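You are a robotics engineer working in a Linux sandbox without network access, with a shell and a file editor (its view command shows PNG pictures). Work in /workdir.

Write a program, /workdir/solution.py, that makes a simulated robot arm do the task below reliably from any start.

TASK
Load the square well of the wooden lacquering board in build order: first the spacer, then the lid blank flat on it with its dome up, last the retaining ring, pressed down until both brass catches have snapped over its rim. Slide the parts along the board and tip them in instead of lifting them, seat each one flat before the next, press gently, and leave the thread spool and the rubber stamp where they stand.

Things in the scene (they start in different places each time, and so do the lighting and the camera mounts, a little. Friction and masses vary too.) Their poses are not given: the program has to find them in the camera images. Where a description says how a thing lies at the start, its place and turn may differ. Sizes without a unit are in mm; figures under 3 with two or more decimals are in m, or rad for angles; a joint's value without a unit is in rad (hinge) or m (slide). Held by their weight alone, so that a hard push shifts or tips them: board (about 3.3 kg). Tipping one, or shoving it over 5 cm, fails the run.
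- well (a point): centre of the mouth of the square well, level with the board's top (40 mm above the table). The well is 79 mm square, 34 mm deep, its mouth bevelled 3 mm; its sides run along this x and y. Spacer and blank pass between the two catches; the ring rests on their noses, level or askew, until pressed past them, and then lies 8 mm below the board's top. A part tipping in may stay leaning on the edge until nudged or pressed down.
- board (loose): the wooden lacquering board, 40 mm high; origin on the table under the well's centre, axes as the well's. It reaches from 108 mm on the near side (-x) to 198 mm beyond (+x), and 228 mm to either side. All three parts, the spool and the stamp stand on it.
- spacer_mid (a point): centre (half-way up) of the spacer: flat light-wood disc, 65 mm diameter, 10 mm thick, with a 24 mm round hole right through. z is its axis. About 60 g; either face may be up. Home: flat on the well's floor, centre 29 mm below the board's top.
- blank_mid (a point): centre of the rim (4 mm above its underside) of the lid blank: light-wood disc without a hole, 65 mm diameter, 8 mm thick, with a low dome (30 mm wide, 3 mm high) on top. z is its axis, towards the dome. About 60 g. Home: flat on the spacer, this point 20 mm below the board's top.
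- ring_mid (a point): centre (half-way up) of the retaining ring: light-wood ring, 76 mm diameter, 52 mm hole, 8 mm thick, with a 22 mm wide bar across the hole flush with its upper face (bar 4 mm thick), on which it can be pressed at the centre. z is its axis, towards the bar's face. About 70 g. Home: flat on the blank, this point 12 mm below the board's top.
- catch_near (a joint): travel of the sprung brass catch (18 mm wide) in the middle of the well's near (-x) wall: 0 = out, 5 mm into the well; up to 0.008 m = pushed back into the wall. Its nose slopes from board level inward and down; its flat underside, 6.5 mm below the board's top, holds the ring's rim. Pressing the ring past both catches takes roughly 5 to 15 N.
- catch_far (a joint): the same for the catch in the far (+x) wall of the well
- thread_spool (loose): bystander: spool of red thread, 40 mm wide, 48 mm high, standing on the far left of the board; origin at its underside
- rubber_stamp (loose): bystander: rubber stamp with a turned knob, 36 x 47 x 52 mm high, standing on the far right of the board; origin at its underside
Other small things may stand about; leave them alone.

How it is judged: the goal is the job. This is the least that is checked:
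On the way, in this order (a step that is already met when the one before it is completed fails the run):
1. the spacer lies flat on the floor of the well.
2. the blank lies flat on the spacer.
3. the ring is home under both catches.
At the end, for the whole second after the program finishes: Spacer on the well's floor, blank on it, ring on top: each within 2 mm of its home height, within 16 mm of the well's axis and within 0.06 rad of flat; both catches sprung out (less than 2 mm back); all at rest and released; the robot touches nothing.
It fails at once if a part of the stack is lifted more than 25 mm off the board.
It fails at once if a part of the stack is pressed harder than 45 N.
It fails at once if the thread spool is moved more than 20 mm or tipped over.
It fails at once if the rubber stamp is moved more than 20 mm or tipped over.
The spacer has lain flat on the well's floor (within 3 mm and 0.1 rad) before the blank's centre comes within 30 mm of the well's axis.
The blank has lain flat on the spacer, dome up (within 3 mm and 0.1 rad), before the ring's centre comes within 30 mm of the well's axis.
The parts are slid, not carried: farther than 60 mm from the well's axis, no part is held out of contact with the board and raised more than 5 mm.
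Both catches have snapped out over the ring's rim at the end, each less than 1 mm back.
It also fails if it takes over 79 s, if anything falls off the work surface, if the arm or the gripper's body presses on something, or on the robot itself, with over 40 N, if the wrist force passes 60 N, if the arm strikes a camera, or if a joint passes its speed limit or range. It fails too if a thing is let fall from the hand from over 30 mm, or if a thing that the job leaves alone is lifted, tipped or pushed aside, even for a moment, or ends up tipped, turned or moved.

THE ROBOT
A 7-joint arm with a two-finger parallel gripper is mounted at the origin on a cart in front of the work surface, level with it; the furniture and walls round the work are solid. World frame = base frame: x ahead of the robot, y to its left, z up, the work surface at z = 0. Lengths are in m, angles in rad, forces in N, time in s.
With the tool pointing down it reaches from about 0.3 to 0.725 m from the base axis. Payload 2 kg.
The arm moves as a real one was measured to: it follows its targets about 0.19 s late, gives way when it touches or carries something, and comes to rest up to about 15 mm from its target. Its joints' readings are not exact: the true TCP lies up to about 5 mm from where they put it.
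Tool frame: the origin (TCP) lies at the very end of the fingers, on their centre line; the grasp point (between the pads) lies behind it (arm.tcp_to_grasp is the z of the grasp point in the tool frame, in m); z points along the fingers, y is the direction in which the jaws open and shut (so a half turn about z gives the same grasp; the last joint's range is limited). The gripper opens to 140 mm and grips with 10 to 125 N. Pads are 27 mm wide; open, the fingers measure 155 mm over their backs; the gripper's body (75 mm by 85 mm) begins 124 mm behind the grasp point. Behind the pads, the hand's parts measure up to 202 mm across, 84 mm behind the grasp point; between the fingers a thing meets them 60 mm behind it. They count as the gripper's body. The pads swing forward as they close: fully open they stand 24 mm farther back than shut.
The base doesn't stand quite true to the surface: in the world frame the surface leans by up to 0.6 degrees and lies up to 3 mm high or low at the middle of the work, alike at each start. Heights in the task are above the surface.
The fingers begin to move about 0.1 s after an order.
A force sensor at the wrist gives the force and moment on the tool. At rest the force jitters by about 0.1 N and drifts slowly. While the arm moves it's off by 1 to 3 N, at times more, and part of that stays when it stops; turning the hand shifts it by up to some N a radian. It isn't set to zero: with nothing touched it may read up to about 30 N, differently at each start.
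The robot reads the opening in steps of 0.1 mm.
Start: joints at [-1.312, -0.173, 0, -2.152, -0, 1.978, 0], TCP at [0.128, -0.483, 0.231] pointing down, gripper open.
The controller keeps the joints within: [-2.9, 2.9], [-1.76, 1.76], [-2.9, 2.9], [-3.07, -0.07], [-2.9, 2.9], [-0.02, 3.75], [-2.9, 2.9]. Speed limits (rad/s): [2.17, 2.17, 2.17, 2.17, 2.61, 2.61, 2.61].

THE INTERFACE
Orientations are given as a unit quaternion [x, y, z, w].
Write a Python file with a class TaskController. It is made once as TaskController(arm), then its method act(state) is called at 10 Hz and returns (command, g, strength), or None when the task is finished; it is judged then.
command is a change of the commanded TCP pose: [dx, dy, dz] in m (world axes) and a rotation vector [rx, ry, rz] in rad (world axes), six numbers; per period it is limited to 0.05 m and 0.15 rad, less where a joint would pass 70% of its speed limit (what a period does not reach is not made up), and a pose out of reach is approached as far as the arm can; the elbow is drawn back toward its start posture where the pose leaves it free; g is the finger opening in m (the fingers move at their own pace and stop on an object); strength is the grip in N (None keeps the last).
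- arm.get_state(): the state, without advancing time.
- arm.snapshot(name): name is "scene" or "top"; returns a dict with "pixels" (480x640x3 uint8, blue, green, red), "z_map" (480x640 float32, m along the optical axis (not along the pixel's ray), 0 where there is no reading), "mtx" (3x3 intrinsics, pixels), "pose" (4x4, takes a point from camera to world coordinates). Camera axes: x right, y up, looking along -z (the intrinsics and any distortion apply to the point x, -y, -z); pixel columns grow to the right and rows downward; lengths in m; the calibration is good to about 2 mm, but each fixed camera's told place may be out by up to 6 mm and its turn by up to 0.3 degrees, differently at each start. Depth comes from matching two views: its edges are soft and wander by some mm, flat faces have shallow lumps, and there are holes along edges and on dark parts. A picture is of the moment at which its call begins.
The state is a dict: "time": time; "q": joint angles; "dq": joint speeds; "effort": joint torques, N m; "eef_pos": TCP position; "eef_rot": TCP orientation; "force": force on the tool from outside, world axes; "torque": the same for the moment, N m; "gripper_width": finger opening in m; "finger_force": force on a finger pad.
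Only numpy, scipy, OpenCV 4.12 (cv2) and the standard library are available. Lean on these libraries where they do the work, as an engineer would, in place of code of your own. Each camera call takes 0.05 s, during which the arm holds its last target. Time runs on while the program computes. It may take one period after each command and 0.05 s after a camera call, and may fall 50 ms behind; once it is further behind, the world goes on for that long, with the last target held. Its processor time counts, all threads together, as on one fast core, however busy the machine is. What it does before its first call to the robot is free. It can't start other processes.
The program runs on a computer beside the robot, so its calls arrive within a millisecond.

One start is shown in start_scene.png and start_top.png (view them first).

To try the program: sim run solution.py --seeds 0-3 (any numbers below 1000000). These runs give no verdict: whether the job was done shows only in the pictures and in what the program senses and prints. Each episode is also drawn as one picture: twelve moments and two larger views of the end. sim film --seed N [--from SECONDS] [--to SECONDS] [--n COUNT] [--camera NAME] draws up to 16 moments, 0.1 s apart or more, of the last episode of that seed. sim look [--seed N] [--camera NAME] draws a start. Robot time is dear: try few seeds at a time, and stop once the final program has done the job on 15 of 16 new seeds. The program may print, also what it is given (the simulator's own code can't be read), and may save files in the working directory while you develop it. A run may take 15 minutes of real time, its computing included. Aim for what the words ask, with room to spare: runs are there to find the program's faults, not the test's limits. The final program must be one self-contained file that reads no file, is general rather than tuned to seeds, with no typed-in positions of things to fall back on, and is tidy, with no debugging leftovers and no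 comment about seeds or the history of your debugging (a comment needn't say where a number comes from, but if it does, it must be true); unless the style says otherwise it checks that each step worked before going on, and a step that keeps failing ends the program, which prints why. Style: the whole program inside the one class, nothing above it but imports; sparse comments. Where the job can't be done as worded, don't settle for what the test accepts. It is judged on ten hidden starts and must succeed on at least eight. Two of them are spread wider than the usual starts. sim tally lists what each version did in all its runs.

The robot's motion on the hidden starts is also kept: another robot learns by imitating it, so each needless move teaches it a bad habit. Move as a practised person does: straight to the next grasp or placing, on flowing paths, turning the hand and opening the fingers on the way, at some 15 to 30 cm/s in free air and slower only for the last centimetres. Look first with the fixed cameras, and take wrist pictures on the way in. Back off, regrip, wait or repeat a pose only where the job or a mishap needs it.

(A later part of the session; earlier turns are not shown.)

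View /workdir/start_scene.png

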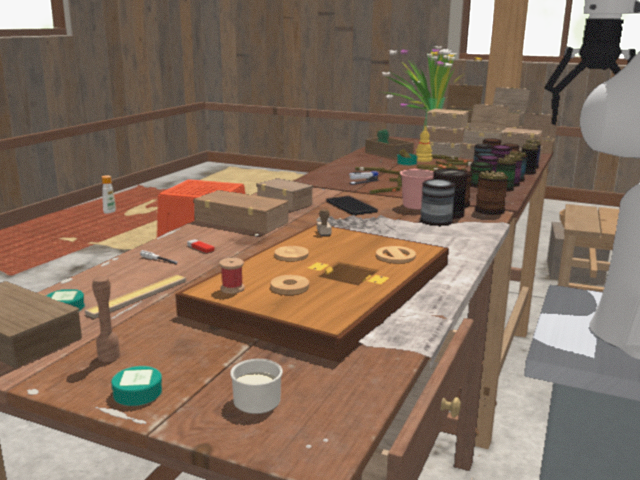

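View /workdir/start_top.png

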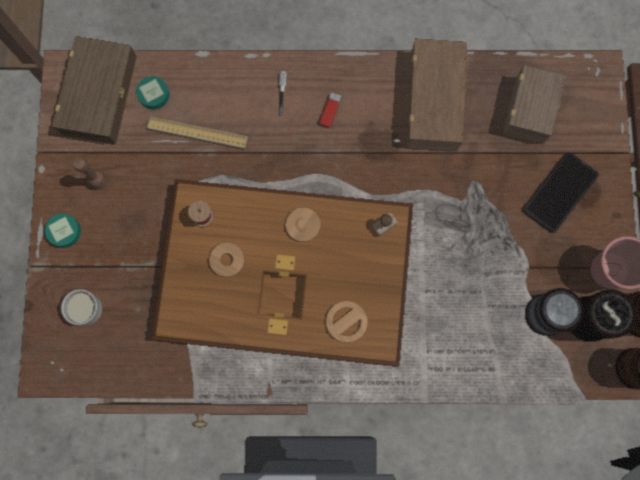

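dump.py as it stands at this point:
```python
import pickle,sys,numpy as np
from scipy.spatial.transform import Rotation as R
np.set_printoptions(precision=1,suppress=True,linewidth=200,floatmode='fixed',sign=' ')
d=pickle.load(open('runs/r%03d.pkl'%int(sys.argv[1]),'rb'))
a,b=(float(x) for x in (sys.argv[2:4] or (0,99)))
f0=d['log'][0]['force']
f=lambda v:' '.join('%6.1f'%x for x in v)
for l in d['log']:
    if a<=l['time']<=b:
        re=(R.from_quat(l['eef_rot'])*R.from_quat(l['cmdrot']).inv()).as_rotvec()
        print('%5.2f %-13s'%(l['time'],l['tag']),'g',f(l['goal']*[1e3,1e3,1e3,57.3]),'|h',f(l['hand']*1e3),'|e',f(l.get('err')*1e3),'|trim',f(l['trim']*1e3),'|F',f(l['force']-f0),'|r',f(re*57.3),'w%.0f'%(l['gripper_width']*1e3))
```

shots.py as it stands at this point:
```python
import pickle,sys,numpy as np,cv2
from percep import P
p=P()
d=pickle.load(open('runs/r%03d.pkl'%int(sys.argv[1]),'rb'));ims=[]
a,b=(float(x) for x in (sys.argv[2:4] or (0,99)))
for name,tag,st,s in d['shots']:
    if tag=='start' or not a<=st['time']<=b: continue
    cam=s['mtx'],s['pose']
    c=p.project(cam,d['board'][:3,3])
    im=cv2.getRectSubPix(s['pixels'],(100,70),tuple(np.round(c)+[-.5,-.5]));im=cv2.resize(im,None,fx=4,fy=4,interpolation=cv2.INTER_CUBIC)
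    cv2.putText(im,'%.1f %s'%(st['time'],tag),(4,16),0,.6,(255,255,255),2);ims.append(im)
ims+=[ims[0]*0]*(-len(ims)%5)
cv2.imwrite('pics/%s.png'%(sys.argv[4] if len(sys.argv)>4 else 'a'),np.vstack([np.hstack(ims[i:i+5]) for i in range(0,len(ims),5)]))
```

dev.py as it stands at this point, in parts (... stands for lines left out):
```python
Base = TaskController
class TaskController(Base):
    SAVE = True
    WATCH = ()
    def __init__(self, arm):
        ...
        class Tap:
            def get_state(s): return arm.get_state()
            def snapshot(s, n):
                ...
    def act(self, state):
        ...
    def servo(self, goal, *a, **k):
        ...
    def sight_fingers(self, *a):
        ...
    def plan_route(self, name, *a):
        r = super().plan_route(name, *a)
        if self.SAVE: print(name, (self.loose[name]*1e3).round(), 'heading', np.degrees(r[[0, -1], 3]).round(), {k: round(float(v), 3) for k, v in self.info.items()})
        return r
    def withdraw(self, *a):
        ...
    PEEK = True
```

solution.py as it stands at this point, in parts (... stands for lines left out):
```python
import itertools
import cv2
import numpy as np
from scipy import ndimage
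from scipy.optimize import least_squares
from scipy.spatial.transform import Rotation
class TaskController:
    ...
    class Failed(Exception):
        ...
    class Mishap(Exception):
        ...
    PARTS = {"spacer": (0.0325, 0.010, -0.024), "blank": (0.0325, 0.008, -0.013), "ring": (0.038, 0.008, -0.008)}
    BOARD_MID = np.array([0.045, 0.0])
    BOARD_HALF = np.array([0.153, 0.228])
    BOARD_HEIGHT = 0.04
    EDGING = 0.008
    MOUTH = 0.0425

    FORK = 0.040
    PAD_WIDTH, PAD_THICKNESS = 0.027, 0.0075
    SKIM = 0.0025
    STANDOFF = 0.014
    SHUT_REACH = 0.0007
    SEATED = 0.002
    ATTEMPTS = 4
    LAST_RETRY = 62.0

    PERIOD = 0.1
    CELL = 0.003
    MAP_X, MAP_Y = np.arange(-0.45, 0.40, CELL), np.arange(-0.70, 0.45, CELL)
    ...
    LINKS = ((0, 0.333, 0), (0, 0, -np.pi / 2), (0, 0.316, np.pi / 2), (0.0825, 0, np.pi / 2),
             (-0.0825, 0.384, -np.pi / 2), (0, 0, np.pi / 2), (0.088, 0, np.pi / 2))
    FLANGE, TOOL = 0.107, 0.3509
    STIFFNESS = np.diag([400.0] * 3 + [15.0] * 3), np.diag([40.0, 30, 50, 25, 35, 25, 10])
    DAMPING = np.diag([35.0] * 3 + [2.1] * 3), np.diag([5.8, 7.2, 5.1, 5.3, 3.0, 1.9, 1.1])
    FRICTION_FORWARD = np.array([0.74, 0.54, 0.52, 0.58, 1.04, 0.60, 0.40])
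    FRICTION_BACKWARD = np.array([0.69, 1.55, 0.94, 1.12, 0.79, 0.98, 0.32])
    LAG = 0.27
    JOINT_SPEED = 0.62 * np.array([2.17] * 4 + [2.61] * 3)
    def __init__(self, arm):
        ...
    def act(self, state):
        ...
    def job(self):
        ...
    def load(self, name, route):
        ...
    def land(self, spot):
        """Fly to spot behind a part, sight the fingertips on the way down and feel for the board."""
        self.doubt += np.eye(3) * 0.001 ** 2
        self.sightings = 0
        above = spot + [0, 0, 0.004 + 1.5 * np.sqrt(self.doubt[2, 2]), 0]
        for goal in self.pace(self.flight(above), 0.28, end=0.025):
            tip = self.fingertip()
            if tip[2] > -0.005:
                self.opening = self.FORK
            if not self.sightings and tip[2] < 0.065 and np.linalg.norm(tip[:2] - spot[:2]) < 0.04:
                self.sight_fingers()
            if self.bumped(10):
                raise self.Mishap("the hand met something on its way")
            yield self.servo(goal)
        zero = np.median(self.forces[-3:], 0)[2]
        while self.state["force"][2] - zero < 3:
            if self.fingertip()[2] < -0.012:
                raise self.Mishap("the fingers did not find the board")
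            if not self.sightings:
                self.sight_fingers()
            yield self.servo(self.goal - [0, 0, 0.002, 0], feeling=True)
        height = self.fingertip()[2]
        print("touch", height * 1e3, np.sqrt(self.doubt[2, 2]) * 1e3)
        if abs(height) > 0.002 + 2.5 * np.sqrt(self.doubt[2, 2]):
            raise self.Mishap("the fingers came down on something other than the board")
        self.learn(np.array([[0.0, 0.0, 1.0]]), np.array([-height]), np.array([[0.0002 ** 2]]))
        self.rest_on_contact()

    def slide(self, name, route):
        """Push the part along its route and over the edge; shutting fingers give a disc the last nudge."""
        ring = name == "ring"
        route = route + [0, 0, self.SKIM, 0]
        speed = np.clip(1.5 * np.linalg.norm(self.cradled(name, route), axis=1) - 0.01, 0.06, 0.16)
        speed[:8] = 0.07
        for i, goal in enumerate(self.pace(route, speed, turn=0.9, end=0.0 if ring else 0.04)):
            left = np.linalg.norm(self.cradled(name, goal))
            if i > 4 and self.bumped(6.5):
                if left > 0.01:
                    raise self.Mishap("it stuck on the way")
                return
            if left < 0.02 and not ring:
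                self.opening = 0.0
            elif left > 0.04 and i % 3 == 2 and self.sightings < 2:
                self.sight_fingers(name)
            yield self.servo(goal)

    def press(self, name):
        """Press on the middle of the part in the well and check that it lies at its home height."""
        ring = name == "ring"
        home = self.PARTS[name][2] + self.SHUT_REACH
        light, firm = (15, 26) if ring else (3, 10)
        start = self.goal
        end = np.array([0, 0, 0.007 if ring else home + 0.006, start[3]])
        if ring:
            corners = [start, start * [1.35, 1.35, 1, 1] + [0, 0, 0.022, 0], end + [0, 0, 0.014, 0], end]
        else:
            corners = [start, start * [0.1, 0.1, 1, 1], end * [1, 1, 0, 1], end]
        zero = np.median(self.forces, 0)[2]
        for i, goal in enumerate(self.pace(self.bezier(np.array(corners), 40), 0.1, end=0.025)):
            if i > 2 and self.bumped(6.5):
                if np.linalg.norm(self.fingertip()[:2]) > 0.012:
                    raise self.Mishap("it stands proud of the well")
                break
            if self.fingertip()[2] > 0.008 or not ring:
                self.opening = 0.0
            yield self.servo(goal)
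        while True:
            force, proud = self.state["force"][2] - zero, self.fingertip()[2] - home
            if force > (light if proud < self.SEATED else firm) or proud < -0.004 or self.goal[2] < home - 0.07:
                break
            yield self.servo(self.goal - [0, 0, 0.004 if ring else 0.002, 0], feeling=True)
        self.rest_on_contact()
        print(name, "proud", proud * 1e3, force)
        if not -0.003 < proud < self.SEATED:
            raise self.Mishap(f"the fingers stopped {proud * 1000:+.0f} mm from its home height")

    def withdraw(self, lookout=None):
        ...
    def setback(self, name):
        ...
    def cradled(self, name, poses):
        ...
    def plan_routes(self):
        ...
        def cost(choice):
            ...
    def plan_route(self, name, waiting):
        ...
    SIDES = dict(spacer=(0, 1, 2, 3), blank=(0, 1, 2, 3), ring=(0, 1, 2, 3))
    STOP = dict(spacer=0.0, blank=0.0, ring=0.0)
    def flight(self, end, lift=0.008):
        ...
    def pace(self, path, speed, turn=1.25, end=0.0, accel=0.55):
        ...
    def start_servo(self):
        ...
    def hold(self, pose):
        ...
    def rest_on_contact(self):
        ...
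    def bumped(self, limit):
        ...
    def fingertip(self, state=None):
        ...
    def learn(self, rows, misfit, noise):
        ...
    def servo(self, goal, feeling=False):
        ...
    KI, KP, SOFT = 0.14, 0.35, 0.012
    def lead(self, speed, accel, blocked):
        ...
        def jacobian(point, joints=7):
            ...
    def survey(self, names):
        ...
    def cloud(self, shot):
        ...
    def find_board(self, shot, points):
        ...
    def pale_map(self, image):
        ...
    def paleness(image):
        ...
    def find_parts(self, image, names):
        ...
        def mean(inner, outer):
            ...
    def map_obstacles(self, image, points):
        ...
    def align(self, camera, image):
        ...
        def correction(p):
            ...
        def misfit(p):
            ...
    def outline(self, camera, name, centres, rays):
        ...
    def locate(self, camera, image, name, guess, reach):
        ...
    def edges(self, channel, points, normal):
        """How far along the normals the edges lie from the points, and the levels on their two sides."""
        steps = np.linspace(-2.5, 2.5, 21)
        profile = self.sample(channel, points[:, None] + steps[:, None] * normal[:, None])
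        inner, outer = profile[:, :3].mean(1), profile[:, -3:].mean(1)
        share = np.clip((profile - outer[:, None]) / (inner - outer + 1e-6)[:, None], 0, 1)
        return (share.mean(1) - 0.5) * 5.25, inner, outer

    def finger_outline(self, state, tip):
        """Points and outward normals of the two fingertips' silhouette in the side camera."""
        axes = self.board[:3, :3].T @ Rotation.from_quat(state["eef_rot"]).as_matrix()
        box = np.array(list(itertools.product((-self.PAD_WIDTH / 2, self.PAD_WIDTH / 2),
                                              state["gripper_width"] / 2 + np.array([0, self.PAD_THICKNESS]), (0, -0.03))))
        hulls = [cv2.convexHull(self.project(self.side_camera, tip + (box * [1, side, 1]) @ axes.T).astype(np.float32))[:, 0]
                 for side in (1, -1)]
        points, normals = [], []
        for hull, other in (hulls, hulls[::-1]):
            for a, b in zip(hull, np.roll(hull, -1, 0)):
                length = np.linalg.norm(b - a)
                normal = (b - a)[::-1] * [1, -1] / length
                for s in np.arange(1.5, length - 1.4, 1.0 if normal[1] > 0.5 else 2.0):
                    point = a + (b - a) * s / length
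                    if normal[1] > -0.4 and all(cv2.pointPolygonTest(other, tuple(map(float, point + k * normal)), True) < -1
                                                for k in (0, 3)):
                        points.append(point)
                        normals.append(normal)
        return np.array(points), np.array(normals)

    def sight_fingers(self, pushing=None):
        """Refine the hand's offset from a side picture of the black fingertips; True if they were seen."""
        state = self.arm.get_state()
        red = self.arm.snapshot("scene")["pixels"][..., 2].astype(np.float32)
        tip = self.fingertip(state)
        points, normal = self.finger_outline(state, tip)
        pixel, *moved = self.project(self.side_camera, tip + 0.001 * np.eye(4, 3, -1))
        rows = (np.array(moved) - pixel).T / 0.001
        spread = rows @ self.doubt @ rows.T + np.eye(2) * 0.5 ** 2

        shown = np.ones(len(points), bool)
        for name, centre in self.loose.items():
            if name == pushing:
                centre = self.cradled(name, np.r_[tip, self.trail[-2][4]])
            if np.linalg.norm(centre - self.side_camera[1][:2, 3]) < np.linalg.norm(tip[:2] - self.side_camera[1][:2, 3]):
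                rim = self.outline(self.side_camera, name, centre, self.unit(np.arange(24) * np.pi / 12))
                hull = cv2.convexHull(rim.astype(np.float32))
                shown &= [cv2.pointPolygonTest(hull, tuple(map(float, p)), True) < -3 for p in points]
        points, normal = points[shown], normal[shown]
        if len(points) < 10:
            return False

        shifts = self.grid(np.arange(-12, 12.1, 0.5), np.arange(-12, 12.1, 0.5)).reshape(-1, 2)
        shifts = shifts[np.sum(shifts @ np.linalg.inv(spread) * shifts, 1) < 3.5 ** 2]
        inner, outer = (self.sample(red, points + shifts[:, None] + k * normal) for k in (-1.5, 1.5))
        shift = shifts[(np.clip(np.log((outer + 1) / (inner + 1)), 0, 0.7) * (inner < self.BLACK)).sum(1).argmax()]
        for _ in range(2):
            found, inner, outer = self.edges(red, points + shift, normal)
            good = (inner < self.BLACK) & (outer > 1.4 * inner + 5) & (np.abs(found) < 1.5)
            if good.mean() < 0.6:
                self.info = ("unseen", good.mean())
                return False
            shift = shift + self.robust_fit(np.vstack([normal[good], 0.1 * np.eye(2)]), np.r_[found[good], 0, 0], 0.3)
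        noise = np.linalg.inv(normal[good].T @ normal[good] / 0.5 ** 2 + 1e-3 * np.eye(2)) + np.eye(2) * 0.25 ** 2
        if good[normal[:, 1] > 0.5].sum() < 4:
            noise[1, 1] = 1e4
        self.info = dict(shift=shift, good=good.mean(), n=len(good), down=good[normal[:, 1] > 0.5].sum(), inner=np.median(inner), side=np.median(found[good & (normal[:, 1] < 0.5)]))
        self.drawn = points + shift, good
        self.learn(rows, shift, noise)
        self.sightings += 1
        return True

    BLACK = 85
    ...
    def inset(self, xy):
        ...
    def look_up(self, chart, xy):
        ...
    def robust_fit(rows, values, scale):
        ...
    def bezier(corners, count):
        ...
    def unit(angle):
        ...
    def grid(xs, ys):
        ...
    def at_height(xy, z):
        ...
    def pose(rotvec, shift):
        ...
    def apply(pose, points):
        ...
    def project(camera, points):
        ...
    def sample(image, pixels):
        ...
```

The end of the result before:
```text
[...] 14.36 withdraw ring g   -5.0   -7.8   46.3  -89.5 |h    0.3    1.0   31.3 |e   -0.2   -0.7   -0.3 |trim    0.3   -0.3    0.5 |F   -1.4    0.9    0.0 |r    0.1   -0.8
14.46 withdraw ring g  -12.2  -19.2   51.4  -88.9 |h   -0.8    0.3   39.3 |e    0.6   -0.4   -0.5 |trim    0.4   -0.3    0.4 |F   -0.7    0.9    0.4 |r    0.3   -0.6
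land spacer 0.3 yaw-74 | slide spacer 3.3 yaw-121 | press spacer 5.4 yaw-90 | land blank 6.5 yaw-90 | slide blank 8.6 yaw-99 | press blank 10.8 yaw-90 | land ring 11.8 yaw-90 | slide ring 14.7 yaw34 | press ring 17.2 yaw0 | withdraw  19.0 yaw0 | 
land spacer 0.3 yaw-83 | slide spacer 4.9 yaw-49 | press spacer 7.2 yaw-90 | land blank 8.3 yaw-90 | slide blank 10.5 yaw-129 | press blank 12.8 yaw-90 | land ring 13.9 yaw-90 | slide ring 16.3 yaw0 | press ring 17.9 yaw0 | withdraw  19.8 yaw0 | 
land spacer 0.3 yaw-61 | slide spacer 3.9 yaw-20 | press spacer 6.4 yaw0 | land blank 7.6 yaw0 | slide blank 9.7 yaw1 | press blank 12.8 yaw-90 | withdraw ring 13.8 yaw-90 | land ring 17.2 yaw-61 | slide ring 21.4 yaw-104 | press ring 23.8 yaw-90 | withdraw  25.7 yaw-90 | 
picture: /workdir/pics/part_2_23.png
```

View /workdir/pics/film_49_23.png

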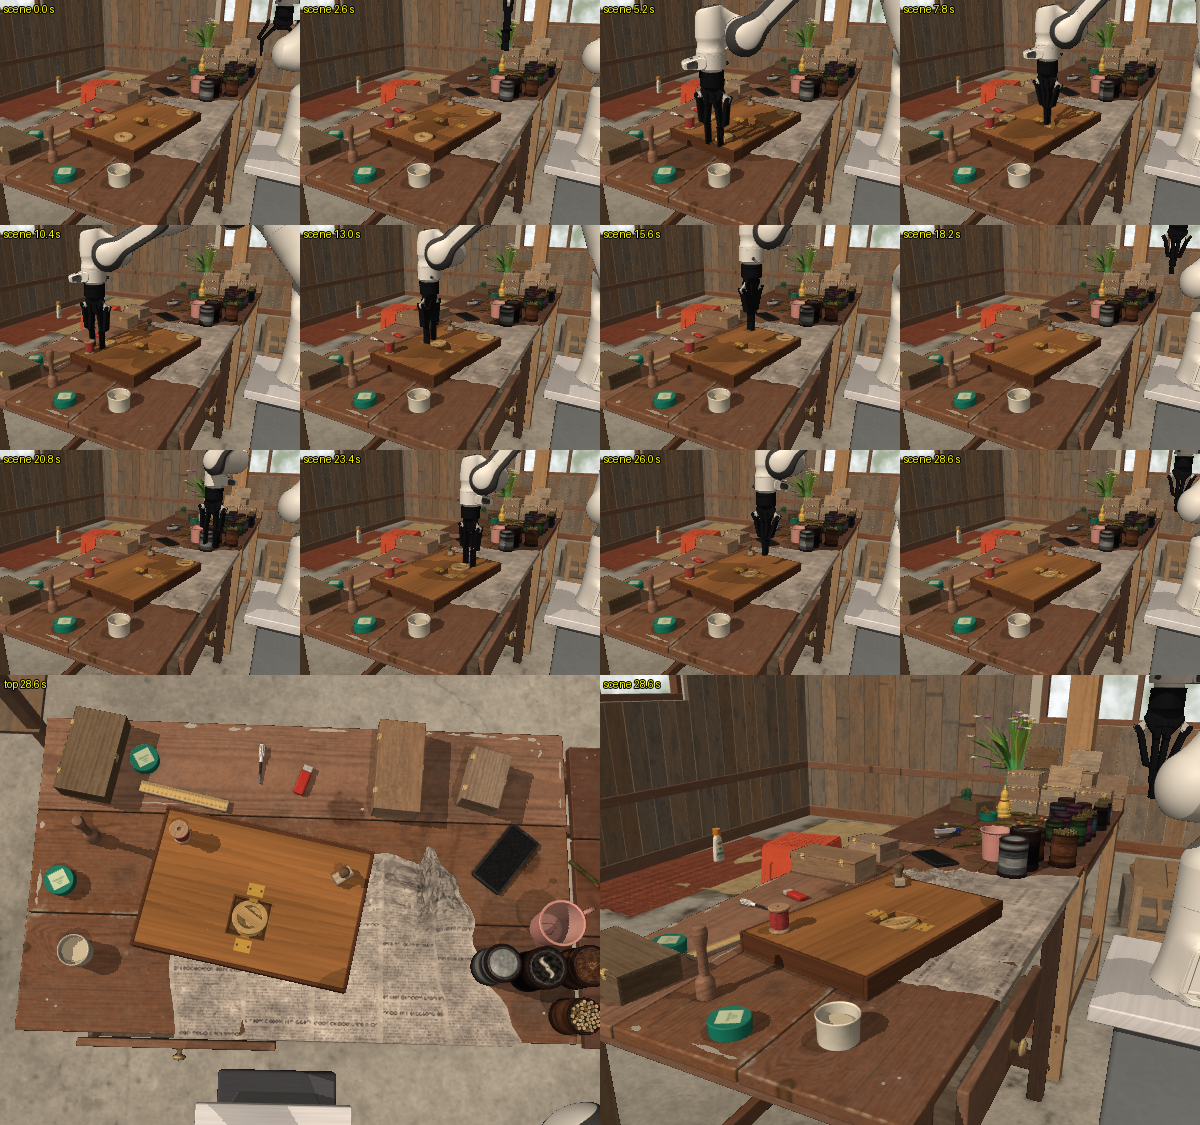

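```bash
cd /workdir; cat > t9.py <<'E'
import pickle,numpy as np,cv2,time,sys
from solution import TaskController as T
from scipy.spatial.transform import Rotation as R
np.set_printoptions(precision=1,suppress=True,linewidth=200)
for r in map(int,sys.argv[1:]):
    d=pickle.load(open('runs/r%03d.pkl'%r,'rb'))
    class A:
        def snapshot(s,n): return s.sh[n]
        def get_state(s): return s.st
    a=A();a.sh={n:s for n,t,st,s in d['shots'][:2]};a.st=d['shots'][0][2]
    c=T(a);c.state=a.st;c.survey(list(c.PARTS));c.start_servo();c.plan_routes();L=d['log'];keep=dict(c.loose);print('run',r)
    for n,tag,st,s in d['shots'][2:]:
        if n!='scene' or tag.split()[0] not in('slide','land'): continue
        name=tag.split()[1];l=min(L,key=lambda l:abs(l['time']-st['time']))
        z=[l['offset'][2] for l in L if l['tag']=='slide '+name][0]
        a.sh['scene']=s;a.st=c.state=st;c.offset=np.r_[l['offset'][:2],z];c.doubt=np.diag([.01,.01,1e-5])**2;c.sightings=0
        x=c.board[:3,:3].T@R.from_quat(st['eef_rot']).apply([1,0,0]);yaw=np.arctan2(x[1],x[0]);raw=c.fingertip()-c.offset
        c.facing[name]=np.sign(-c.unit(yaw)@raw[:2]);c.trail[-2][4]=yaw
        c.loose={k:v for k,v in keep.items() if list(keep).index(k)>=list(keep).index(name)}
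        nom=c.cradled(name,np.r_[raw,yaw]);p=c.locate(c.side_camera,s['pixels'].astype('f'),name,nom+c.offset[:2],.006)
        ok=c.sight_fingers(name if tag[0]=='s' else None)
        moved=np.linalg.norm(nom+l['offset'][:2]-keep[name])
        print('%5.1f %-13s'%(st['time'],tag),raw*1e3,'fingers',c.offset[:2]*1e3 if ok else None,ok and c.info['down'],'part',(p-nom)*1e3 if p is not None and tag[0]=='s' and np.linalg.norm(nom)<np.linalg.norm(keep[name])-.012 and np.abs(nom).max()>.045 else None)
E
python3 t9.py 2 3 4 5 6
```

View /workdir/pics/part_2_23.png

```text
run 2
  2.2 land spacer   [  16.5 -181.    28.8] fingers [1.2 0.4] 8 part None
  3.2 slide spacer  [  20.7 -175.3    1. ] fingers [1.4 0.4] 1 part None
  3.7 slide spacer  [  13.4 -128.     2.7] fingers [1.2 0.4] 1 part [-0.2  3. ]
  8.7 land blank    [110.1  96.9  37.4] fingers [1.3 0.2] 12 part None
  9.5 slide blank   [122.5 106.3   1.2] fingers [0.7 1.5] 17 part None
 10.1 slide blank   [101.8  67.1   3.6] fingers [-1.4  3.8] 16 part [0.7 3.9]
 10.6 slide blank   [93.3 26.2  3.4] fingers [-0.   1.7] 12 part [1.7 0.2]
 11.2 slide blank   [93.8  8.1  3. ] fingers [-4.  8.] 10 part [ 0.8 -3.7]
 14.6 land ring     [-104.    84.4   36.3] fingers [0.7 0.2] 22 part None
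 15.4 slide ring    [-111.9   92.1    0.7] fingers None False part None
 15.9 slide ring    [-81.2  83.    2. ] fingers [-0.5  2.1] 22 part [-0.3 -0.3]
 16.5 slide ring    [-46.   89.4   2.2] fingers [-0.3  1.5] 15 part [-0.8  1.9]
 17.0 slide ring    [-26.1  97.7   2.7] fingers [-1.2  3. ] 4 part [1.7 3.3]
run 3
  2.2 land spacer   [  14.8 -182.8   30.9] fingers [0.9 0.9] 7 part None
  3.2 slide spacer  [  20.9 -175.2    1. ] fingers [0.9 0.8] 1 part None
  3.8 slide spacer  [  13.7 -128.5    2.7] fingers [1.  0.9] 1 part [-0.3  2.8]
  8.8 land blank    [109.6  95.6  38. ] fingers [ 2.1 -0.3] 13 part None
  9.7 slide blank   [121.7 106.7   1.2] fingers [0.4 1.7] 17 part None
 10.2 slide blank   [102.1  66.1   3.4] fingers [-1.4  3.8] 16 part [1.  4.4]
 10.8 slide blank   [93.2 26.3  3.4] fingers [0.1 1.5] 12 part [1.5 0. ]
 11.3 slide blank   [93.8  8.   3. ] fingers [-2.1  5.1] 10 part [ 0.9 -3.7]
 14.8 land ring     [-102.8   83.9   37.4] fingers [0.8 0. ] 22 part None
 15.7 slide ring    [-112.6   92.4    0.7] fingers None False part None
 16.2 slide ring    [-80.9  83.    2. ] fingers [-0.2  1.7] 22 part [-0.2  0.7]
 16.8 slide ring    [-45.8  89.8   2.2] fingers [-0.6  2.1] 15 part [-1.   1.4]
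 17.3 slide ring    [-25.8  97.7   2.7] fingers [-0.9  2.8] 4 part [2.1 3.3]
 18.2 slide ring    [ 0.7 81.6  2.6] fingers [-1.3  3.6] 16 part None
 18.5 slide ring    [-0.8 69.1  3.5] fingers [-1.5  3.9] 15 part None
 18.8 slide ring    [-0.1 57.   3.6] fingers [-1.   3.5] 14 part None
run 4
  3.0 land spacer   [  45.1 -198.4   38.1] fingers [2.8 1.8] 6 part None
  4.1 slide spacer  [  42.8 -198.6    1.4] fingers [2.6 1.8] 0 part None
  4.6 slide spacer  [  28.8 -149.4    3.4] fingers [2.3 1.5] 0 part [1.9 2.2]
 10.2 land blank    [140.  134.4  35.7] fingers [ 2.8 -0.5] 19 part None
 11.0 slide blank   [141.4 137.5   0.3] fingers [3.9 0.9] 17 part None
 11.6 slide blank   [135.7  95.    2.2] fingers [0.7 3.3] 16 part [2.3 2.8]
 12.1 slide blank   [117.8  38.3   2.5] fingers [0.4 4.3] 12 part [2.4 4. ]
 12.7 slide blank   [100.5   9.1   2.3] fingers [0.9 3.3] 10 part [3.9 1.7]
 16.3 land ring     [ 69.8 160.2  33.1] fingers [ 3.3 -1.7] 14 part None
 17.2 slide ring    [ 76.5 172.9  -0.1] fingers [2.5 0. ] 14 part None
 17.7 slide ring    [ 43.3 138.2   2.3] fingers [0.1 3.3] 16 part [2.1 3.3]
 18.3 slide ring    [  7.3 104.4   1.8] fingers [0.7 2.6] 22 part [1.  2.1]
 18.8 slide ring    [-2.6 81.6  1.9] fingers [0.6 2.3] 18 part None
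 19.1 slide ring    [-2.  67.5  2. ] fingers [0.7 2.4] 18 part None
 19.3 slide ring    [-1.6 58.4  1.8] fingers [0.6 2.7] 16 part None
run 5
  2.4 land spacer   [ -71.6 -187.5   39.3] fingers [4.1 1.2] 16 part None
  3.5 slide spacer  [ -56.9 -166.1   -0.2] fingers [3.8 5.3] 8 part None
  7.9 land blank    [ 18.1 174.7  40.8] fingers [ 4.3 -2.8] 22 part None
  8.8 slide blank   [ 23.1 212.   -0.1] fingers [ 4.3 -1.4] 24 part None
 13.8 land ring     [162.8  36.2  41.4] fingers [3.5 0. ] 16 part None
 14.9 slide ring    [198.4  40.9  -0.5] fingers [ 20.1 -24.4] 6 part None
run 6
  4.0 land spacer   [-87.7 176.8  60.1] fingers [-2.4 -6.1] 21 part None
  5.1 slide spacer  [-82.8 187.8  -1.1] fingers [-3.3 -2.9] 19 part None
  9.7 land blank    [ -75.  -160.9   38.9] fingers [-2.2 -4.9] 17 part None
 10.7 slide blank   [ -88.  -191.7   -0.2] fingers [-2.  -2.8] 4 part None
 15.4 land ring     [113.5   5.4  44.1] fingers [-2.3 -4.8] 20 part None
 16.5 slide ring    [149.6   4.4  -0.2] fingers [-3.  -2.9] 12 part None
```

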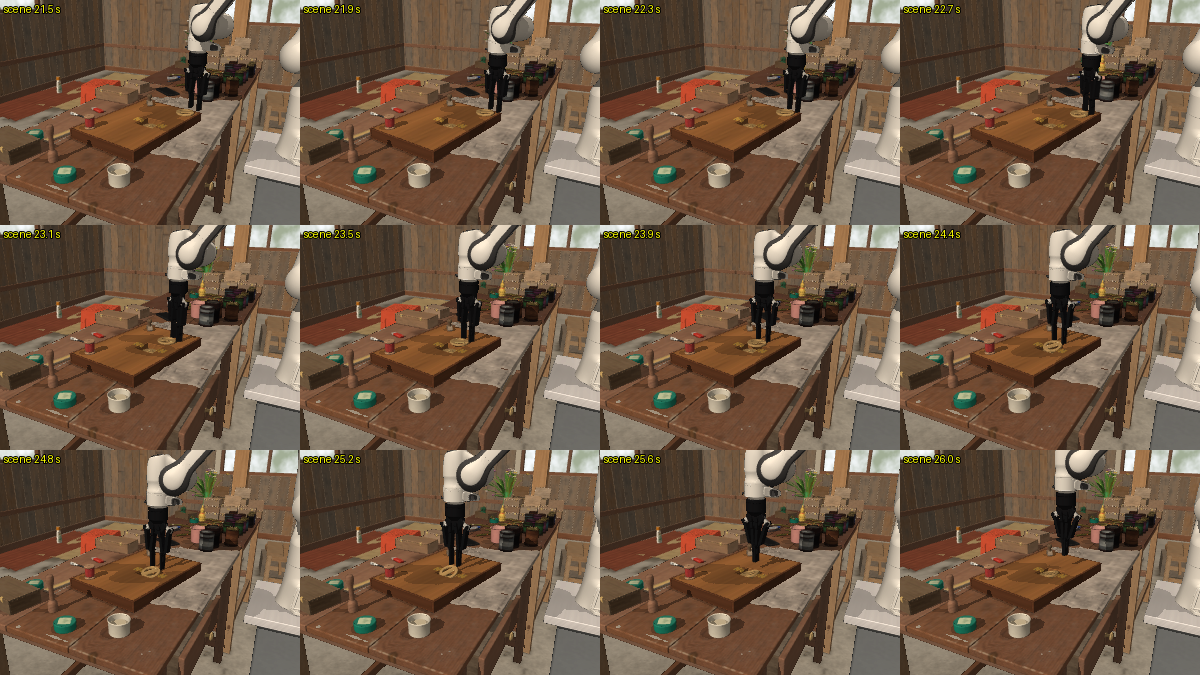

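```bash
cd /workdir; python3 - <<'E'
s=open('solution.py').read()
def rep(a,b):
    global s
    assert s.count(a)==1,a
    s=s.replace(a,b)
rep("        for goal in self.pace(self.flight(above), 0.28, end=0.025):","        for i, goal in enumerate(self.pace(self.flight(above), 0.28, end=0.025)):")
rep("if self.bumped(10):","if i > 3 and self.bumped(10):")
rep("corners = [start, start * [1.35, 1.35, 1, 1] + [0, 0, 0.022, 0], end + [0, 0, 0.014, 0], end]","corners = [start, start * [1.75, 1.75, 1, 1] + [0, 0, 0.011, 0], end + [0, 0, 0.027, 0], end]")
rep('''            if force > (light if proud < self.SEATED else firm) or proud < -0.004 or self.goal[2] < home - 0.07:
                break
''','''            steady = min(force, self.forces[-1][2] - zero)
            if (force > light and proud < self.SEATED) or steady > firm or proud < -0.004 or self.goal[2] < home - 0.07:
                break
''')
rep("light, firm = (15, 26) if ring else (3, 10)","light, firm = (15, 25) if ring else (3, 9)")
rep('''            elif left > 0.04 and i % 3 == 2 and self.sightings < 2:
                self.sight_fingers(name)
''','''            elif left > 0.035 and i % 2 and self.sightings < (2 if left < 0.06 else 1):
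                self.sight_fingers(name)
''')
a=s.index('    def finger_outline');b=s.index('        shifts = self.grid(np.arange(-12')
s=s[:a]+'''    def finger_outline(self, state, tip, pushing):
        """Points and outward normals of the unhidden stretches of the fingertips' silhouette in the side camera."""
        def hull(pixels):
            return cv2.convexHull(pixels.astype(np.float32))[:, 0]

        def clear_of(shape, pixel, margin):
            return cv2.pointPolygonTest(shape, tuple(map(float, pixel)), True) < -margin

        axes = self.board[:3, :3].T @ Rotation.from_quat(state["eef_rot"]).as_matrix()
        box = np.array(list(itertools.product((-self.PAD_WIDTH / 2, self.PAD_WIDTH / 2),
                                              state["gripper_width"] / 2 + np.array([0, self.PAD_THICKNESS]), (0, -0.04))))
        fingers = [tip + (box * [1, side, 1]) @ axes.T for side in (1, -1)]
        parts = dict(self.loose)
        if pushing:
            parts[pushing] = self.cradled(pushing, np.r_[tip, np.arctan2(axes[1, 0], axes[0, 0])])
        eye, rays = self.side_camera[1][:2, 3], self.unit(np.arange(24) * np.pi / 12)
        points, normals = [], []
        for finger, other in (fingers, fingers[::-1]):
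            shape, other = (hull(self.project(self.side_camera, f)) for f in (finger, other))
            in_front = [hull(self.outline(self.side_camera, name, centre, rays)) for name, centre in parts.items()
                        if np.linalg.norm(centre - eye) < np.linalg.norm(finger[:, :2] - eye, axis=1).max()]
            for a, b in zip(shape, np.roll(shape, -1, 0)):
                length = np.linalg.norm(b - a)
                normal = (b - a)[::-1] * [1, -1] / length
                for along in np.arange(1.5, min(length - 1.4, 60), 1.0 if normal[1] > 0.5 else 2.0):
                    point = a + (b - a) * along / length
                    if (normal[1] > -0.4 and point[1] > shape[:, 1].max() - 17 and clear_of(other, point, 1)
                            and clear_of(other, point + 3 * normal, 1) and all(clear_of(p, point, 3) for p in in_front)):
                        points.append(point)
                        normals.append(normal)
        return np.array(points), np.array(normals)

    def sight_fingers(self, pushing=None):
        """Refine the hand's offset from a side picture of the black fingertips, if it shows them clearly."""
        state = self.arm.get_state()
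        red = self.arm.snapshot("scene")["pixels"][..., 2].astype(np.float32)
        tip = self.fingertip(state)
        points, normal = self.finger_outline(state, tip, pushing)
        if len(points) < 10:
            return False
        pixel, *moved = self.project(self.side_camera, tip + 0.001 * np.eye(4, 3, -1))
        rows = (np.array(moved) - pixel).T / 0.001
        spread = rows @ self.doubt @ rows.T + np.eye(2) * 0.5 ** 2

'''+s[b:]
rep("min(length - 1.4, 60)","length - 1.4")
open('solution.py','w').write(s)
s=open('dev.py').read()
rep("        r = super().plan_route(name, *a)","        self.info = {}\n        r = super().plan_route(name, *a)")
open('dev.py','w').write(s)
E
cat > cal.py <<'E'

Dev = TaskController
class TaskController(Dev):
    def job(self):
        self.survey(list(self.PARTS)); self.start_servo(); look = self.goal; routes = self.plan_routes(); nom = {}
        def probe(tag, name):
            keep = self.offset.copy(), self.doubt.copy(), self.sightings
            self.doubt = np.diag([.003, .003, 1e-5])**2 * 4
            ok = Base.sight_fingers(self, name)
            print('   ', tag, ok and ((self.offset*1e3).round(1), int(self.info['down'])))
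            self.offset, self.doubt, self.sightings = keep
        for name in self.PARTS:
            r = routes[name]; r = r[np.abs(self.cradled(name, r)).max(1) > .062] + [0, 0, self.SKIM, 0]
            yield from self.land(r[0] * [1, 1, 0, 1])
            print('    after touch', (self.offset*1e3).round(1))
            for g in self.pace(r, .08, turn=.7): yield self.servo(g)
            far = None
            for _ in range(4):
                yield self.servo(self.goal)
                x = self.board[:3,:3].T @ Rotation.from_quat(self.state['eef_rot']).apply([1,0,0]); yaw = np.arctan2(x[1], x[0])
                c = self.cradled(name, np.r_[self.fingertip() - self.offset, yaw]); d = self.facing[name]*self.unit(yaw)
                if far is None or c@d > far@d: far = c
            nom[name] = far, d
            probe('skim', name)
            self.loose[name] = far + self.offset[:2]
            b = self.goal - np.r_[.012*d, 0, 0]
            for g in self.pace(np.vstack([np.linspace(self.goal, b, 5), np.linspace(b, b+[0,0,.035,0], 10)]), .08): yield self.servo(g)
            for _ in range(4): yield self.servo(self.goal)
            probe('raised', None)
        yield from Base.withdraw(self, look)
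        self.survey(list(self.PARTS))
        for n, (c, d) in nom.items(): print('TRUE', n, ((self.loose[n]-c)*1e3).round(1), 'dir', d.round(1))
E
cat solution.py dev.py cal.py > exp.py; sim run exp.py --seeds 9,23 | grep -v heading
```

```text
seed 9: ran (22.93 s, 0.28 s of it while the program computed)
  peaks (forces smoothed over 0.04 s; joint_speed as a share of its limit): {'wrist_N': 7.79, 'joint_speed': 0.54}
  printed:
      sight 2.4 True [4.  0.9 0.6] (array([-2.1, -0.4]), np.float64(0.98), 46, 16, 24)
    touch -0.006528823912811785 1.5470380416458163
        after touch [4.  0.9 0.6]
        skim (array([4.4, 0. , 0.6]), 5)
        raised (array([ 3.9, -0.3,  0.6]), 12)
      sight 7.7 True [ 3.3 -1.7  1.3] (array([ 1.2, -1. ]), np.float64(1.0), 48, 22, 27)
    touch 0.8408967846601709 0.7097568157747401
        after touch [ 4.  -3.   0.5]
        skim (array([ 4.1, -2.1,  0.5]), 17)
        raised (array([ 4.2, -2.3,  0.5]), 19)
      sight 13.6 True [ 4.8 -2.1  0.1] (array([-0.8,  0.4]), np.float64(0.97), 36, 17, 26)
    touch -0.729072856532037 0.6006043200615715
        after touch [ 4.4 -1.3  0.8]
        skim (array([2.6, 2.1, 0.8]), 11)
        raised (array([4.3, 0.1, 0.8]), 18)
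    TRUE spacer [2.6 2.5] dir [0.2 1. ]
    TRUE blank [2.6 0.9] dir [-0.1 -1. ]
    TRUE ring [1.5 2.6] dir [-1.  0.]
    saved 9
seed 23: ran (26.11 s, 0.26 s of it while the program computed)
  peaks (forces smoothed over 0.04 s; joint_speed as a share of its limit): {'wrist_N': 8.01, 'joint_speed': 0.51}
  printed:
      sight 4.2 True [-2.1 -4.1  2.3] (array([ 3., -2.]), np.float64(1.0), 50, 24, 47)
    touch 1.5976577606892326 1.9313629535155394
        after touch [ 0.4 -6.7  0.8]
        skim (array([-2.6, -3.9,  0.8]), 20)
        raised (array([ 0.1, -6.2,  0.8]), 21)
      sight 9.9 True [ 0.6 -6.1  0.4] (array([-0.4,  0.3]), np.float64(1.0), 47, 20, 46)
    touch 0.6589891400030564 0.6066628820659175
        after touch [ 1.2 -6.7 -0.2]
        skim (array([ 0.9, -6.6, -0.2]), 11)
        raised (array([ 1.1, -6.1, -0.2]), 19)
      sight 16.7 True [ 0.7 -7.1  0.2] (array([ 0.4, -0.2]), np.float64(1.0), 37, 18, 45)
    touch -0.5283628077293236 0.6006542831475704
        after touch [ 0.4 -6.6  0.7]
        skim (array([-2.1, -3.2,  0.7]), 9)
        raised (array([ 0.1, -6.9,  0.7]), 18)
    TRUE spacer [-1.8 -5.7] dir [ 0.1 -1. ]
    TRUE blank [-1.9 -2.6] dir [-1.  -0.2]
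    TRUE ring [-2.  -3.8] dir [0.3 1. ]
    saved 8
seed 9 drawn, picture: /workdir/pics/film_51_9.png
seed 23 drawn, picture: /workdir/pics/film_51_23.png
2 run
```

```bash
cd /workdir; python3 - <<'E'
s=open('solution.py').read()
def rep(a,b):
    global s
    assert s.count(a)==1,a
    s=s.replace(a,b)
rep('''        box = np.array(list(itertools.product((-self.PAD_WIDTH / 2, self.PAD_WIDTH / 2),
                                              state["gripper_width"] / 2 + np.array([0, self.PAD_THICKNESS]), (0, -0.04))))
''','''        inside = state["gripper_width"] / 2
        box = np.array(list(itertools.product((-self.PAD_WIDTH / 2, self.PAD_WIDTH / 2),
                                              (inside, inside + self.PAD_THICKNESS), (-self.UNSEEN_TIP, -0.04))))
''')
rep("    SHUT_REACH =","    UNSEEN_TIP = 0.0011\n    SHUT_REACH =")
rep("left > 0.035 and i % 2 and self.sightings < (2 if left < 0.06 else 1)","left > 0.045 and i % 2 and not self.sightings")
rep("+ np.eye(2) * 0.25 ** 2","+ np.diag([0.3, 0.8 if pushing else 0.3]) ** 2")
rep("self.doubt += np.eye(3) * 0.001 ** 2","self.doubt += np.diag([0.0007, 0.0007, 0.001]) ** 2")
open('solution.py','w').write(s)
E
cat > inj.py <<'E'

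Dev = TaskController
class TaskController(Dev):
    def slide(self, name, route):
        e = self.ERR.get(name); self.ERR = {k: v for k, v in self.ERR.items() if k != name}
        if e:
            d = self.facing[name]*self.unit(route[-1,3]); v = (e[0]*d + e[1]*np.array([-d[1], d[0]]))*1e-3
            route = route + np.clip(np.linspace(0, 1.6, len(route)), 0, 1)[:, None]*np.r_[v, 0, 0]
        yield from super().slide(name, route)
E
cat > gi.sh <<'E'
cd /workdir; cat solution.py dev.py inj.py > exp.py; echo "TaskController.ERR=dict($2)" >> exp.py; sim run exp.py --seeds $1 | grep -v -e 'sight.*True' -e drawn; sim tally | tail -2 | head -1
E
bash gi.sh 23 "spacer=(0,4),blank=(0,-4),ring=(3.5,0)"; bash gi.sh 8 "spacer=(-4,-4),blank=(-4,4),ring=(-3,3)"
```

```text
seed 23: ran (25.88 s, 0.18 s of it while the program computed)
  peaks (forces smoothed over 0.04 s; joint_speed as a share of its limit): {'wrist_N': 17.57, 'joint_speed': 0.62}
  printed:
    spacer [-18. 172.] heading [-82. -90.] {'cost': 0.126, 'room': 0.092, 'footing': 0.02, 'reach': 0.617}
    blank [156.  76.] heading [ -84. -180.] {'cost': 0.184, 'room': 0.016, 'footing': 0.076, 'reach': 0.723}
    ring [ -55. -175.] heading [76. 90.] {'cost': 0.168, 'room': 0.087, 'footing': 0.014, 'reach': 0.51}
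    touch 0.8782248605010364 1.9279982373264388
    spacer proud 0.07985686356341837 3.046895839673598
    touch 0.5241962311660648 0.6362076691799905
    blank proud -0.9944270970195808 16.19895939534169
    touch -0.9716268732017459 0.6213172839206402
    ring proud -0.23197265356587285 16.31364719250335
    Spacer, blank and ring are seated.
    saved 10
1 run
version 9, exp.py: 1 runs, on seeds 23; peak wrist force 18 N, highest fall 5 mm, largest shift of a thing to be left alone 0 mm
seed 8: ran (35.54 s, 0.29 s of it while the program computed)
  peaks (forces smoothed over 0.04 s; joint_speed as a share of its limit): {'wrist_N': 29.6, 'joint_speed': 0.49}
  printed:
    spacer [-53. 143.] heading [-50. -90.] {'cost': 0.124, 'room': 0.031, 'footing': 0.038, 'reach': 0.534}
    blank [ -58. -156.] heading [51. 90.] {'cost': 0.137, 'room': 0.032, 'footing': 0.024, 'reach': 0.528}
    ring [87.  0.] heading [-180. -180.] {'cost': 0.035, 'room': 0.123, 'footing': 0.065, 'reach': 0.67}
    touch 0.6484793772033185 1.9955270973704178
    spacer proud 0.6926966716539646 3.2942537553726874
    touch 0.06555107320116275 0.6481171916908723
    blank proud -0.2969947516405658 6.582488270667335
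    touch -0.4007330261161824 0.6252600390391503
    ring proud 8.257304104247705 27.883438894141925
    The ring, attempt 1: the fingers stopped +8 mm from its home height.
    ring [12. -1.] heading [180. 180.] {}
    touch -0.09860993214559209 0.6152299361225053
    ring proud -0.2114884478564656 16.921898332060433
    Spacer, blank and ring are seated.
    saved 11
1 run
version 10, exp.py: 1 runs, on seeds 8; peak wrist force 30 N, highest fall 5 mm, largest shift of a thing to be left alone 0 mm
```

```bash
cd /workdir; python3 dump.py 11 16.3 21.8 | cut -c1-165; python3 shots.py 11 20 99 c; sim film --seed 8 --from 17.3 --to 19.3 --n 4
```

View /workdir/pics/c.png

```text
16.36 land ring     g  147.2    0.7   -6.5    0.4 |h  148.4   -1.0   -0.3 |e   -1.2    1.7   -0.0 |trim   -0.3    0.4   -1.4 |F    4.6    0.7    2.5 |r   -0.6    0.4
16.46 slide ring    g  144.2    0.5    2.5    0.4 |h  148.2   -0.6   -0.0 |e   -1.2    1.6    0.0 |trim   -0.5    0.6   -1.4 |F    3.8    0.7    5.4 |r   -0.7    0.1
16.56 slide ring    g  137.4    0.1    2.5    0.4 |h  148.2   -0.6   -0.0 |e   -1.2    1.6   -0.0 |trim   -0.6    0.9   -1.4 |F    4.2    0.2    4.1 |r   -0.8    0.2
16.66 slide ring    g  129.5   -0.5    2.5    0.4 |h  147.0   -0.1    0.4 |e   -0.9    1.0    0.4 |trim   -0.8    1.0   -1.3 |F    5.9    1.0   -0.6 |r   -0.9    0.4
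16.76 slide ring    g  118.8   -1.4    2.5    0.5 |h  142.0    0.9    0.7 |e    0.1   -0.4    1.8 |trim   -0.7    1.0   -1.1 |F    6.1    1.3    0.5 |r   -0.7    0.6
16.86 slide ring    g  109.4   -2.2    2.5    0.4 |h  135.2    1.2    0.6 |e   -0.2   -1.2    1.9 |trim   -0.8    0.8   -0.8 |F    5.9    1.0   -0.8 |r   -0.6    0.7
16.96 slide ring    g  101.4   -3.0    2.5    0.0 |h  126.7    0.2    1.2 |e   -0.4   -0.9    1.3 |trim   -0.8    0.7   -0.6 |F    6.1    2.0    0.5 |r   -0.4    0.8
17.06 slide ring    g   94.4   -3.0    2.5   -0.0 |h  117.4   -1.4    2.2 |e   -1.4   -0.2    0.3 |trim   -1.0    0.6   -0.6 |F    6.3    1.3    1.1 |r   -0.4    0.7
17.16 slide ring    g   88.2   -3.0    2.5   -0.0 |h  108.1   -2.6    2.8 |e   -1.1    0.2   -0.3 |trim   -1.2    0.7   -0.6 |F    6.0    1.9    0.3 |r   -0.7    0.7
17.26 slide ring    g   82.1   -3.0    2.5   -0.0 |h   99.8   -2.9    3.0 |e   -0.5   -0.1   -0.5 |trim   -1.3    0.6   -0.7 |F    5.4    1.0    0.7 |r   -0.7    0.6
17.36 slide ring    g   75.9   -3.0    2.5   -0.0 |h   92.5   -2.5    2.9 |e    0.1   -0.5   -0.4 |trim   -1.3    0.6   -0.7 |F    5.7    1.6    0.1 |r   -0.7    0.6
17.46 slide ring    g   69.8   -3.0    2.5   -0.0 |h   86.2   -2.2    2.9 |e    0.2   -0.8   -0.4 |trim   -1.2    0.5   -0.8 |F    5.4    0.2    0.4 |r   -0.7    0.6
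17.56 slide ring    g   63.7   -3.0    2.5   -0.0 |h   80.2   -2.3    2.9 |e    0.0   -0.7   -0.4 |trim   -1.2    0.4   -0.8 |F    5.3    0.7    0.4 |r   -0.7    0.6
17.66 slide ring    g   57.6   -3.0    2.5   -0.0 |h   74.4   -2.8    2.9 |e   -0.3   -0.2   -0.4 |trim   -1.3    0.3   -0.9 |F    6.0    1.0    1.4 |r   -0.7    0.6
17.76 slide ring    g   51.9   -3.0    2.5   -0.0 |h   68.2   -3.1    2.7 |e   -0.2    0.1   -0.2 |trim   -1.3    0.4   -0.9 |F    5.6    1.6    0.2 |r   -0.8    0.7
17.86 slide ring    g   48.8   -3.0    2.5   -0.0 |h   61.5   -3.2    2.3 |e    0.3    0.2    0.2 |trim   -1.2    0.4   -0.9 |F    5.3    1.8   -1.3 |r   -0.8    0.8
17.96 press ring    g   51.7   -3.2    3.5   -0.0 |h   58.5   -2.6    3.1 |e   -2.7   -0.4   -0.6 |trim   -1.6    0.3   -1.0 |F    7.4    0.7    1.1 |r   -0.4   -1.0
18.06 press ring    g   57.3   -3.5    7.1   -0.0 |h   53.1   -2.7    3.5 |e   -2.2   -0.3   -1.0 |trim   -1.9    0.3   -1.1 |F    5.4    0.9   -0.1 |r   -0.3   -1.4
18.16 press ring    g   56.7   -3.5   11.5   -0.0 |h   51.3   -3.2    3.5 |e   -1.7    0.1   -0.7 |trim   -2.2    0.3   -1.2 |F    5.5    0.6   -0.5 |r   -0.4   -1.5
18.26 press ring    g   49.0   -3.0   16.0   -0.0 |h   52.6   -4.0    4.8 |e    0.8    0.7   -0.3 |trim   -2.0    0.4   -1.3 |F    5.7    0.6   -0.5 |r   -0.5   -1.3
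18.36 press ring    g   39.0   -2.4   18.8   -0.0 |h   53.8   -4.6    7.9 |e    3.3    1.1    0.5 |trim   -1.6    0.6   -1.2 |F    6.0    1.0    0.3 |r   -1.0    0.7
18.46 press ring    g   28.8   -1.8   20.2   -0.0 |h   51.7   -4.1   11.2 |e    2.7    0.7    1.7 |trim   -1.2    0.7   -0.9 |F    5.6   -0.0   -0.2 |r   -1.0    0.9
18.56 press ring    g   18.4   -1.1   20.1   -0.0 |h   45.5   -2.6   14.7 |e    0.5   -0.2    2.1 |trim   -1.1    0.6   -0.7 |F    6.2    0.4    0.6 |r   -0.8    0.9
18.66 press ring    g    8.3   -0.5   17.8   -0.0 |h   36.5   -1.0   17.9 |e   -0.5   -1.2    1.4 |trim   -1.2    0.5   -0.5 |F    6.7    0.8   -0.3 |r   -0.8    0.9
18.76 press ring    g    1.4   -0.1   12.3   -0.0 |h   26.4   -0.1   19.9 |e   -0.7   -1.5    0.2 |trim   -1.3    0.3   -0.4 |F    6.3   -0.1   -0.0 |r   -0.7    0.8
18.86 press ring    g    0.0    0.0    7.0   -0.0 |h   15.7    0.0   19.9 |e   -0.4   -1.0   -0.5 |trim   -1.4    0.1   -0.5 |F    5.7    0.3    0.7 |r   -0.1    0.9
18.96 press ring    g    0.0    0.0    3.0   -0.0 |h    6.3   -0.4   16.9 |e   -0.1   -0.0   -0.0 |trim   -1.4    0.1   -0.5 |F    4.5    1.3    0.4 |r    0.2    0.6
19.06 press ring    g    0.0    0.0   -1.0   -0.0 |h    0.8   -0.7   11.5 |e    0.1    0.7   -0.0 |trim   -1.4    0.2   -0.5 |F    4.9    0.9   -0.1 |r    0.1    0.4
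19.16 press ring    g    0.0    0.0   -5.0   -0.0 |h   -1.6   -0.9    6.6 |e    1.6    0.9   -0.0 |trim   -1.1    0.4   -0.5 |F    4.7    0.1    0.0 |r    0.1    0.5
19.26 press ring    g    0.0    0.0   -9.0   -0.0 |h   -1.9   -0.7    2.4 |e    1.9    0.7   -0.0 |trim   -0.9    0.5   -0.5 |F    3.8    0.6    6.1 |r    0.2    0.6
19.36 press ring    g    0.0    0.0  -13.0   -0.0 |h   -0.5   -0.6    2.2 |e    0.0    0.0   -0.0 |trim   -0.9    0.5   -0.5 |F    3.7    0.3    6.6 |r    0.3    0.0
19.46 press ring    g    0.0    0.0  -17.0   -0.0 |h   -0.3   -0.6    2.1 |e    0.0    0.0   -0.0 |trim   -0.9    0.5   -0.5 |F    3.2    0.5    8.4 |r    0.3   -0.3
19.56 press ring    g    0.0    0.0  -21.0   -0.0 |h   -0.1   -0.6    2.0 |e    0.0    0.0   -0.0 |trim   -0.9    0.5   -0.5 |F    3.0    0.3   10.3 |r    0.3   -0.7
19.66 press ring    g    0.0    0.0  -25.0   -0.0 |h   -0.2   -0.6    1.8 |e    0.0    0.0   -0.0 |trim   -0.9    0.5   -0.5 |F    2.8    0.4   12.8 |r    0.4   -1.0
19.76 press ring    g    0.0    0.0  -29.0   -0.0 |h   -0.2   -0.6    1.7 |e    0.0    0.0   -0.0 |trim   -0.9    0.5   -0.5 |F    2.7    0.4   14.8 |r    0.4   -1.3
19.86 press ring    g    0.0    0.0  -33.0   -0.0 |h   -0.3   -0.6    1.6 |e    0.0    0.0   -0.0 |trim   -0.9    0.5   -0.5 |F    2.6    0.4   17.1 |r    0.4   -1.6
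19.96 press ring    g    0.0    0.0  -37.0   -0.0 |h   -0.4   -0.6    1.4 |e    0.0    0.0   -0.0 |trim   -0.9    0.5   -0.5 |F    2.4    0.5   19.4 |r    0.4   -1.9
20.06 press ring    g    0.0    0.0  -41.0   -0.0 |h   -0.4   -0.6    1.3 |e    0.0    0.0   -0.0 |trim   -0.9    0.5   -0.5 |F    2.0    0.6   21.4 |r    0.4   -2.3
20.16 press ring    g    0.0    0.0  -45.0   -0.0 |h   -0.5   -0.6    1.2 |e    0.0    0.0   -0.0 |trim   -0.9    0.5   -0.5 |F    1.8    0.5   23.8 |r    0.5   -2.6
20.26 press ring    g    0.0    0.0  -49.0   -0.0 |h   -0.5   -0.6    1.1 |e    0.0    0.0   -0.0 |trim   -0.9    0.5   -0.5 |F    1.7    0.4   26.0 |r    0.5   -2.9
20.36 withdraw ring g    0.0    0.0    4.4   -0.0 |h   -0.6   -0.7    1.0 |e    0.6    0.7    0.0 |trim   -0.8    0.5   -0.5 |F    1.7    0.4   28.2 |r   -0.0   -1.6
20.46 withdraw ring g    0.0    0.0   12.2   -0.0 |h   -0.5   -0.6    1.0 |e    0.5    0.6   -0.0 |trim   -0.7    0.6   -0.5 |F    1.2    0.4   27.4 |r   -0.7   -0.9
20.56 withdraw ring g    0.0    0.0   26.0   -0.0 |h    0.1   -0.6    2.2 |e   -0.1    0.6   -0.2 |trim   -0.7    0.7   -0.5 |F    3.9    0.6    5.8 |r   -0.9   -0.8
20.66 withdraw ring g   -0.1   -0.1   45.6   -0.0 |h   -0.6   -0.8    4.9 |e    0.6    0.8    1.8 |trim   -0.6    0.8   -0.3 |F    5.5    1.0   -1.5 |r   -1.0   -0.6
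20.76 withdraw ring g   -1.7   -1.8   70.4   -0.3 |h   -0.1   -0.7   14.4 |e    0.1    0.7    1.9 |trim   -0.6    0.9   -0.0 |F    4.3    0.9   -2.1 |r   -1.0   -0.3
20.86 withdraw ring g   -6.1   -6.8   97.6   -1.1 |h    1.0   -0.7   31.0 |e   -1.1    0.7    0.9 |trim   -0.8    1.0    0.1 |F    5.8    1.2   -1.3 |r   -0.9   -0.3
20.96 withdraw ring g  -13.3  -14.9  123.5   -2.4 |h    1.1   -1.7   53.5 |e   -1.7    1.0   -0.5 |trim   -1.0    1.2    0.0 |F    6.0    0.2   -0.9 |r   -0.9   -0.4
21.06 withdraw ring g  -23.2  -25.9  147.4   -4.2 |h   -1.4   -5.1   79.8 |e   -1.6    1.7   -1.2 |trim   -1.2    1.4   -0.1 |F    4.1    2.0    0.3 |r   -1.0   -0.4
21.16 withdraw ring g  -35.1  -39.2  169.0   -6.3 |h   -7.3  -11.1  106.7 |e   -0.9    1.9   -1.3 |trim   -1.4    1.7   -0.3 |F    6.3    0.4    0.4 |r    0.3    0.1
21.26 withdraw ring g  -48.7  -54.3  188.2   -8.8 |h  -16.3  -19.3  131.9 |e   -0.0    1.1   -1.2 |trim   -1.4    1.8   -0.5 |F    5.9   -0.3    0.4 |r    0.5    0.2
21.36 withdraw ring g  -63.6  -70.9  205.2  -11.4 |h  -27.5  -29.8  155.0 |e    0.8   -0.1   -1.1 |trim   -1.3    1.8   -0.6 |F    3.2    2.3   -0.6 |r    0.5    0.2
21.46 withdraw ring g  -79.4  -88.6  220.1  -14.3 |h  -40.2  -42.8  176.0 |e    1.0   -0.9   -1.3 |trim   -1.1    1.7   -0.8 |F    4.1    0.2   -0.3 |r    0.6    0.2
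21.56 withdraw ring g  -96.0 -107.0  233.2  -17.2 |h  -54.2  -58.7  194.7 |e    1.0   -0.6   -1.4 |trim   -1.0    1.6   -1.0 |F    4.1    0.6    1.4 |r    0.5    0.2
21.66 withdraw ring g -113.0 -126.0  244.5  -20.3 |h  -69.3  -76.4  210.8 |e    0.9    0.2   -1.2 |trim   -0.9    1.6   -1.2 |F    4.3    0.8   -0.2 |r    0.5    0.1
21.76 withdraw ring g -130.5 -145.5  254.4  -23.4 |h  -85.3  -94.9  224.8 |e    0.9    0.8   -0.8 |trim   -0.7    1.8   -1.3 |F    4.5   -0.0   -1.9 |r    0.5    0.1
picture: /workdir/pics/part_3_8.png
```

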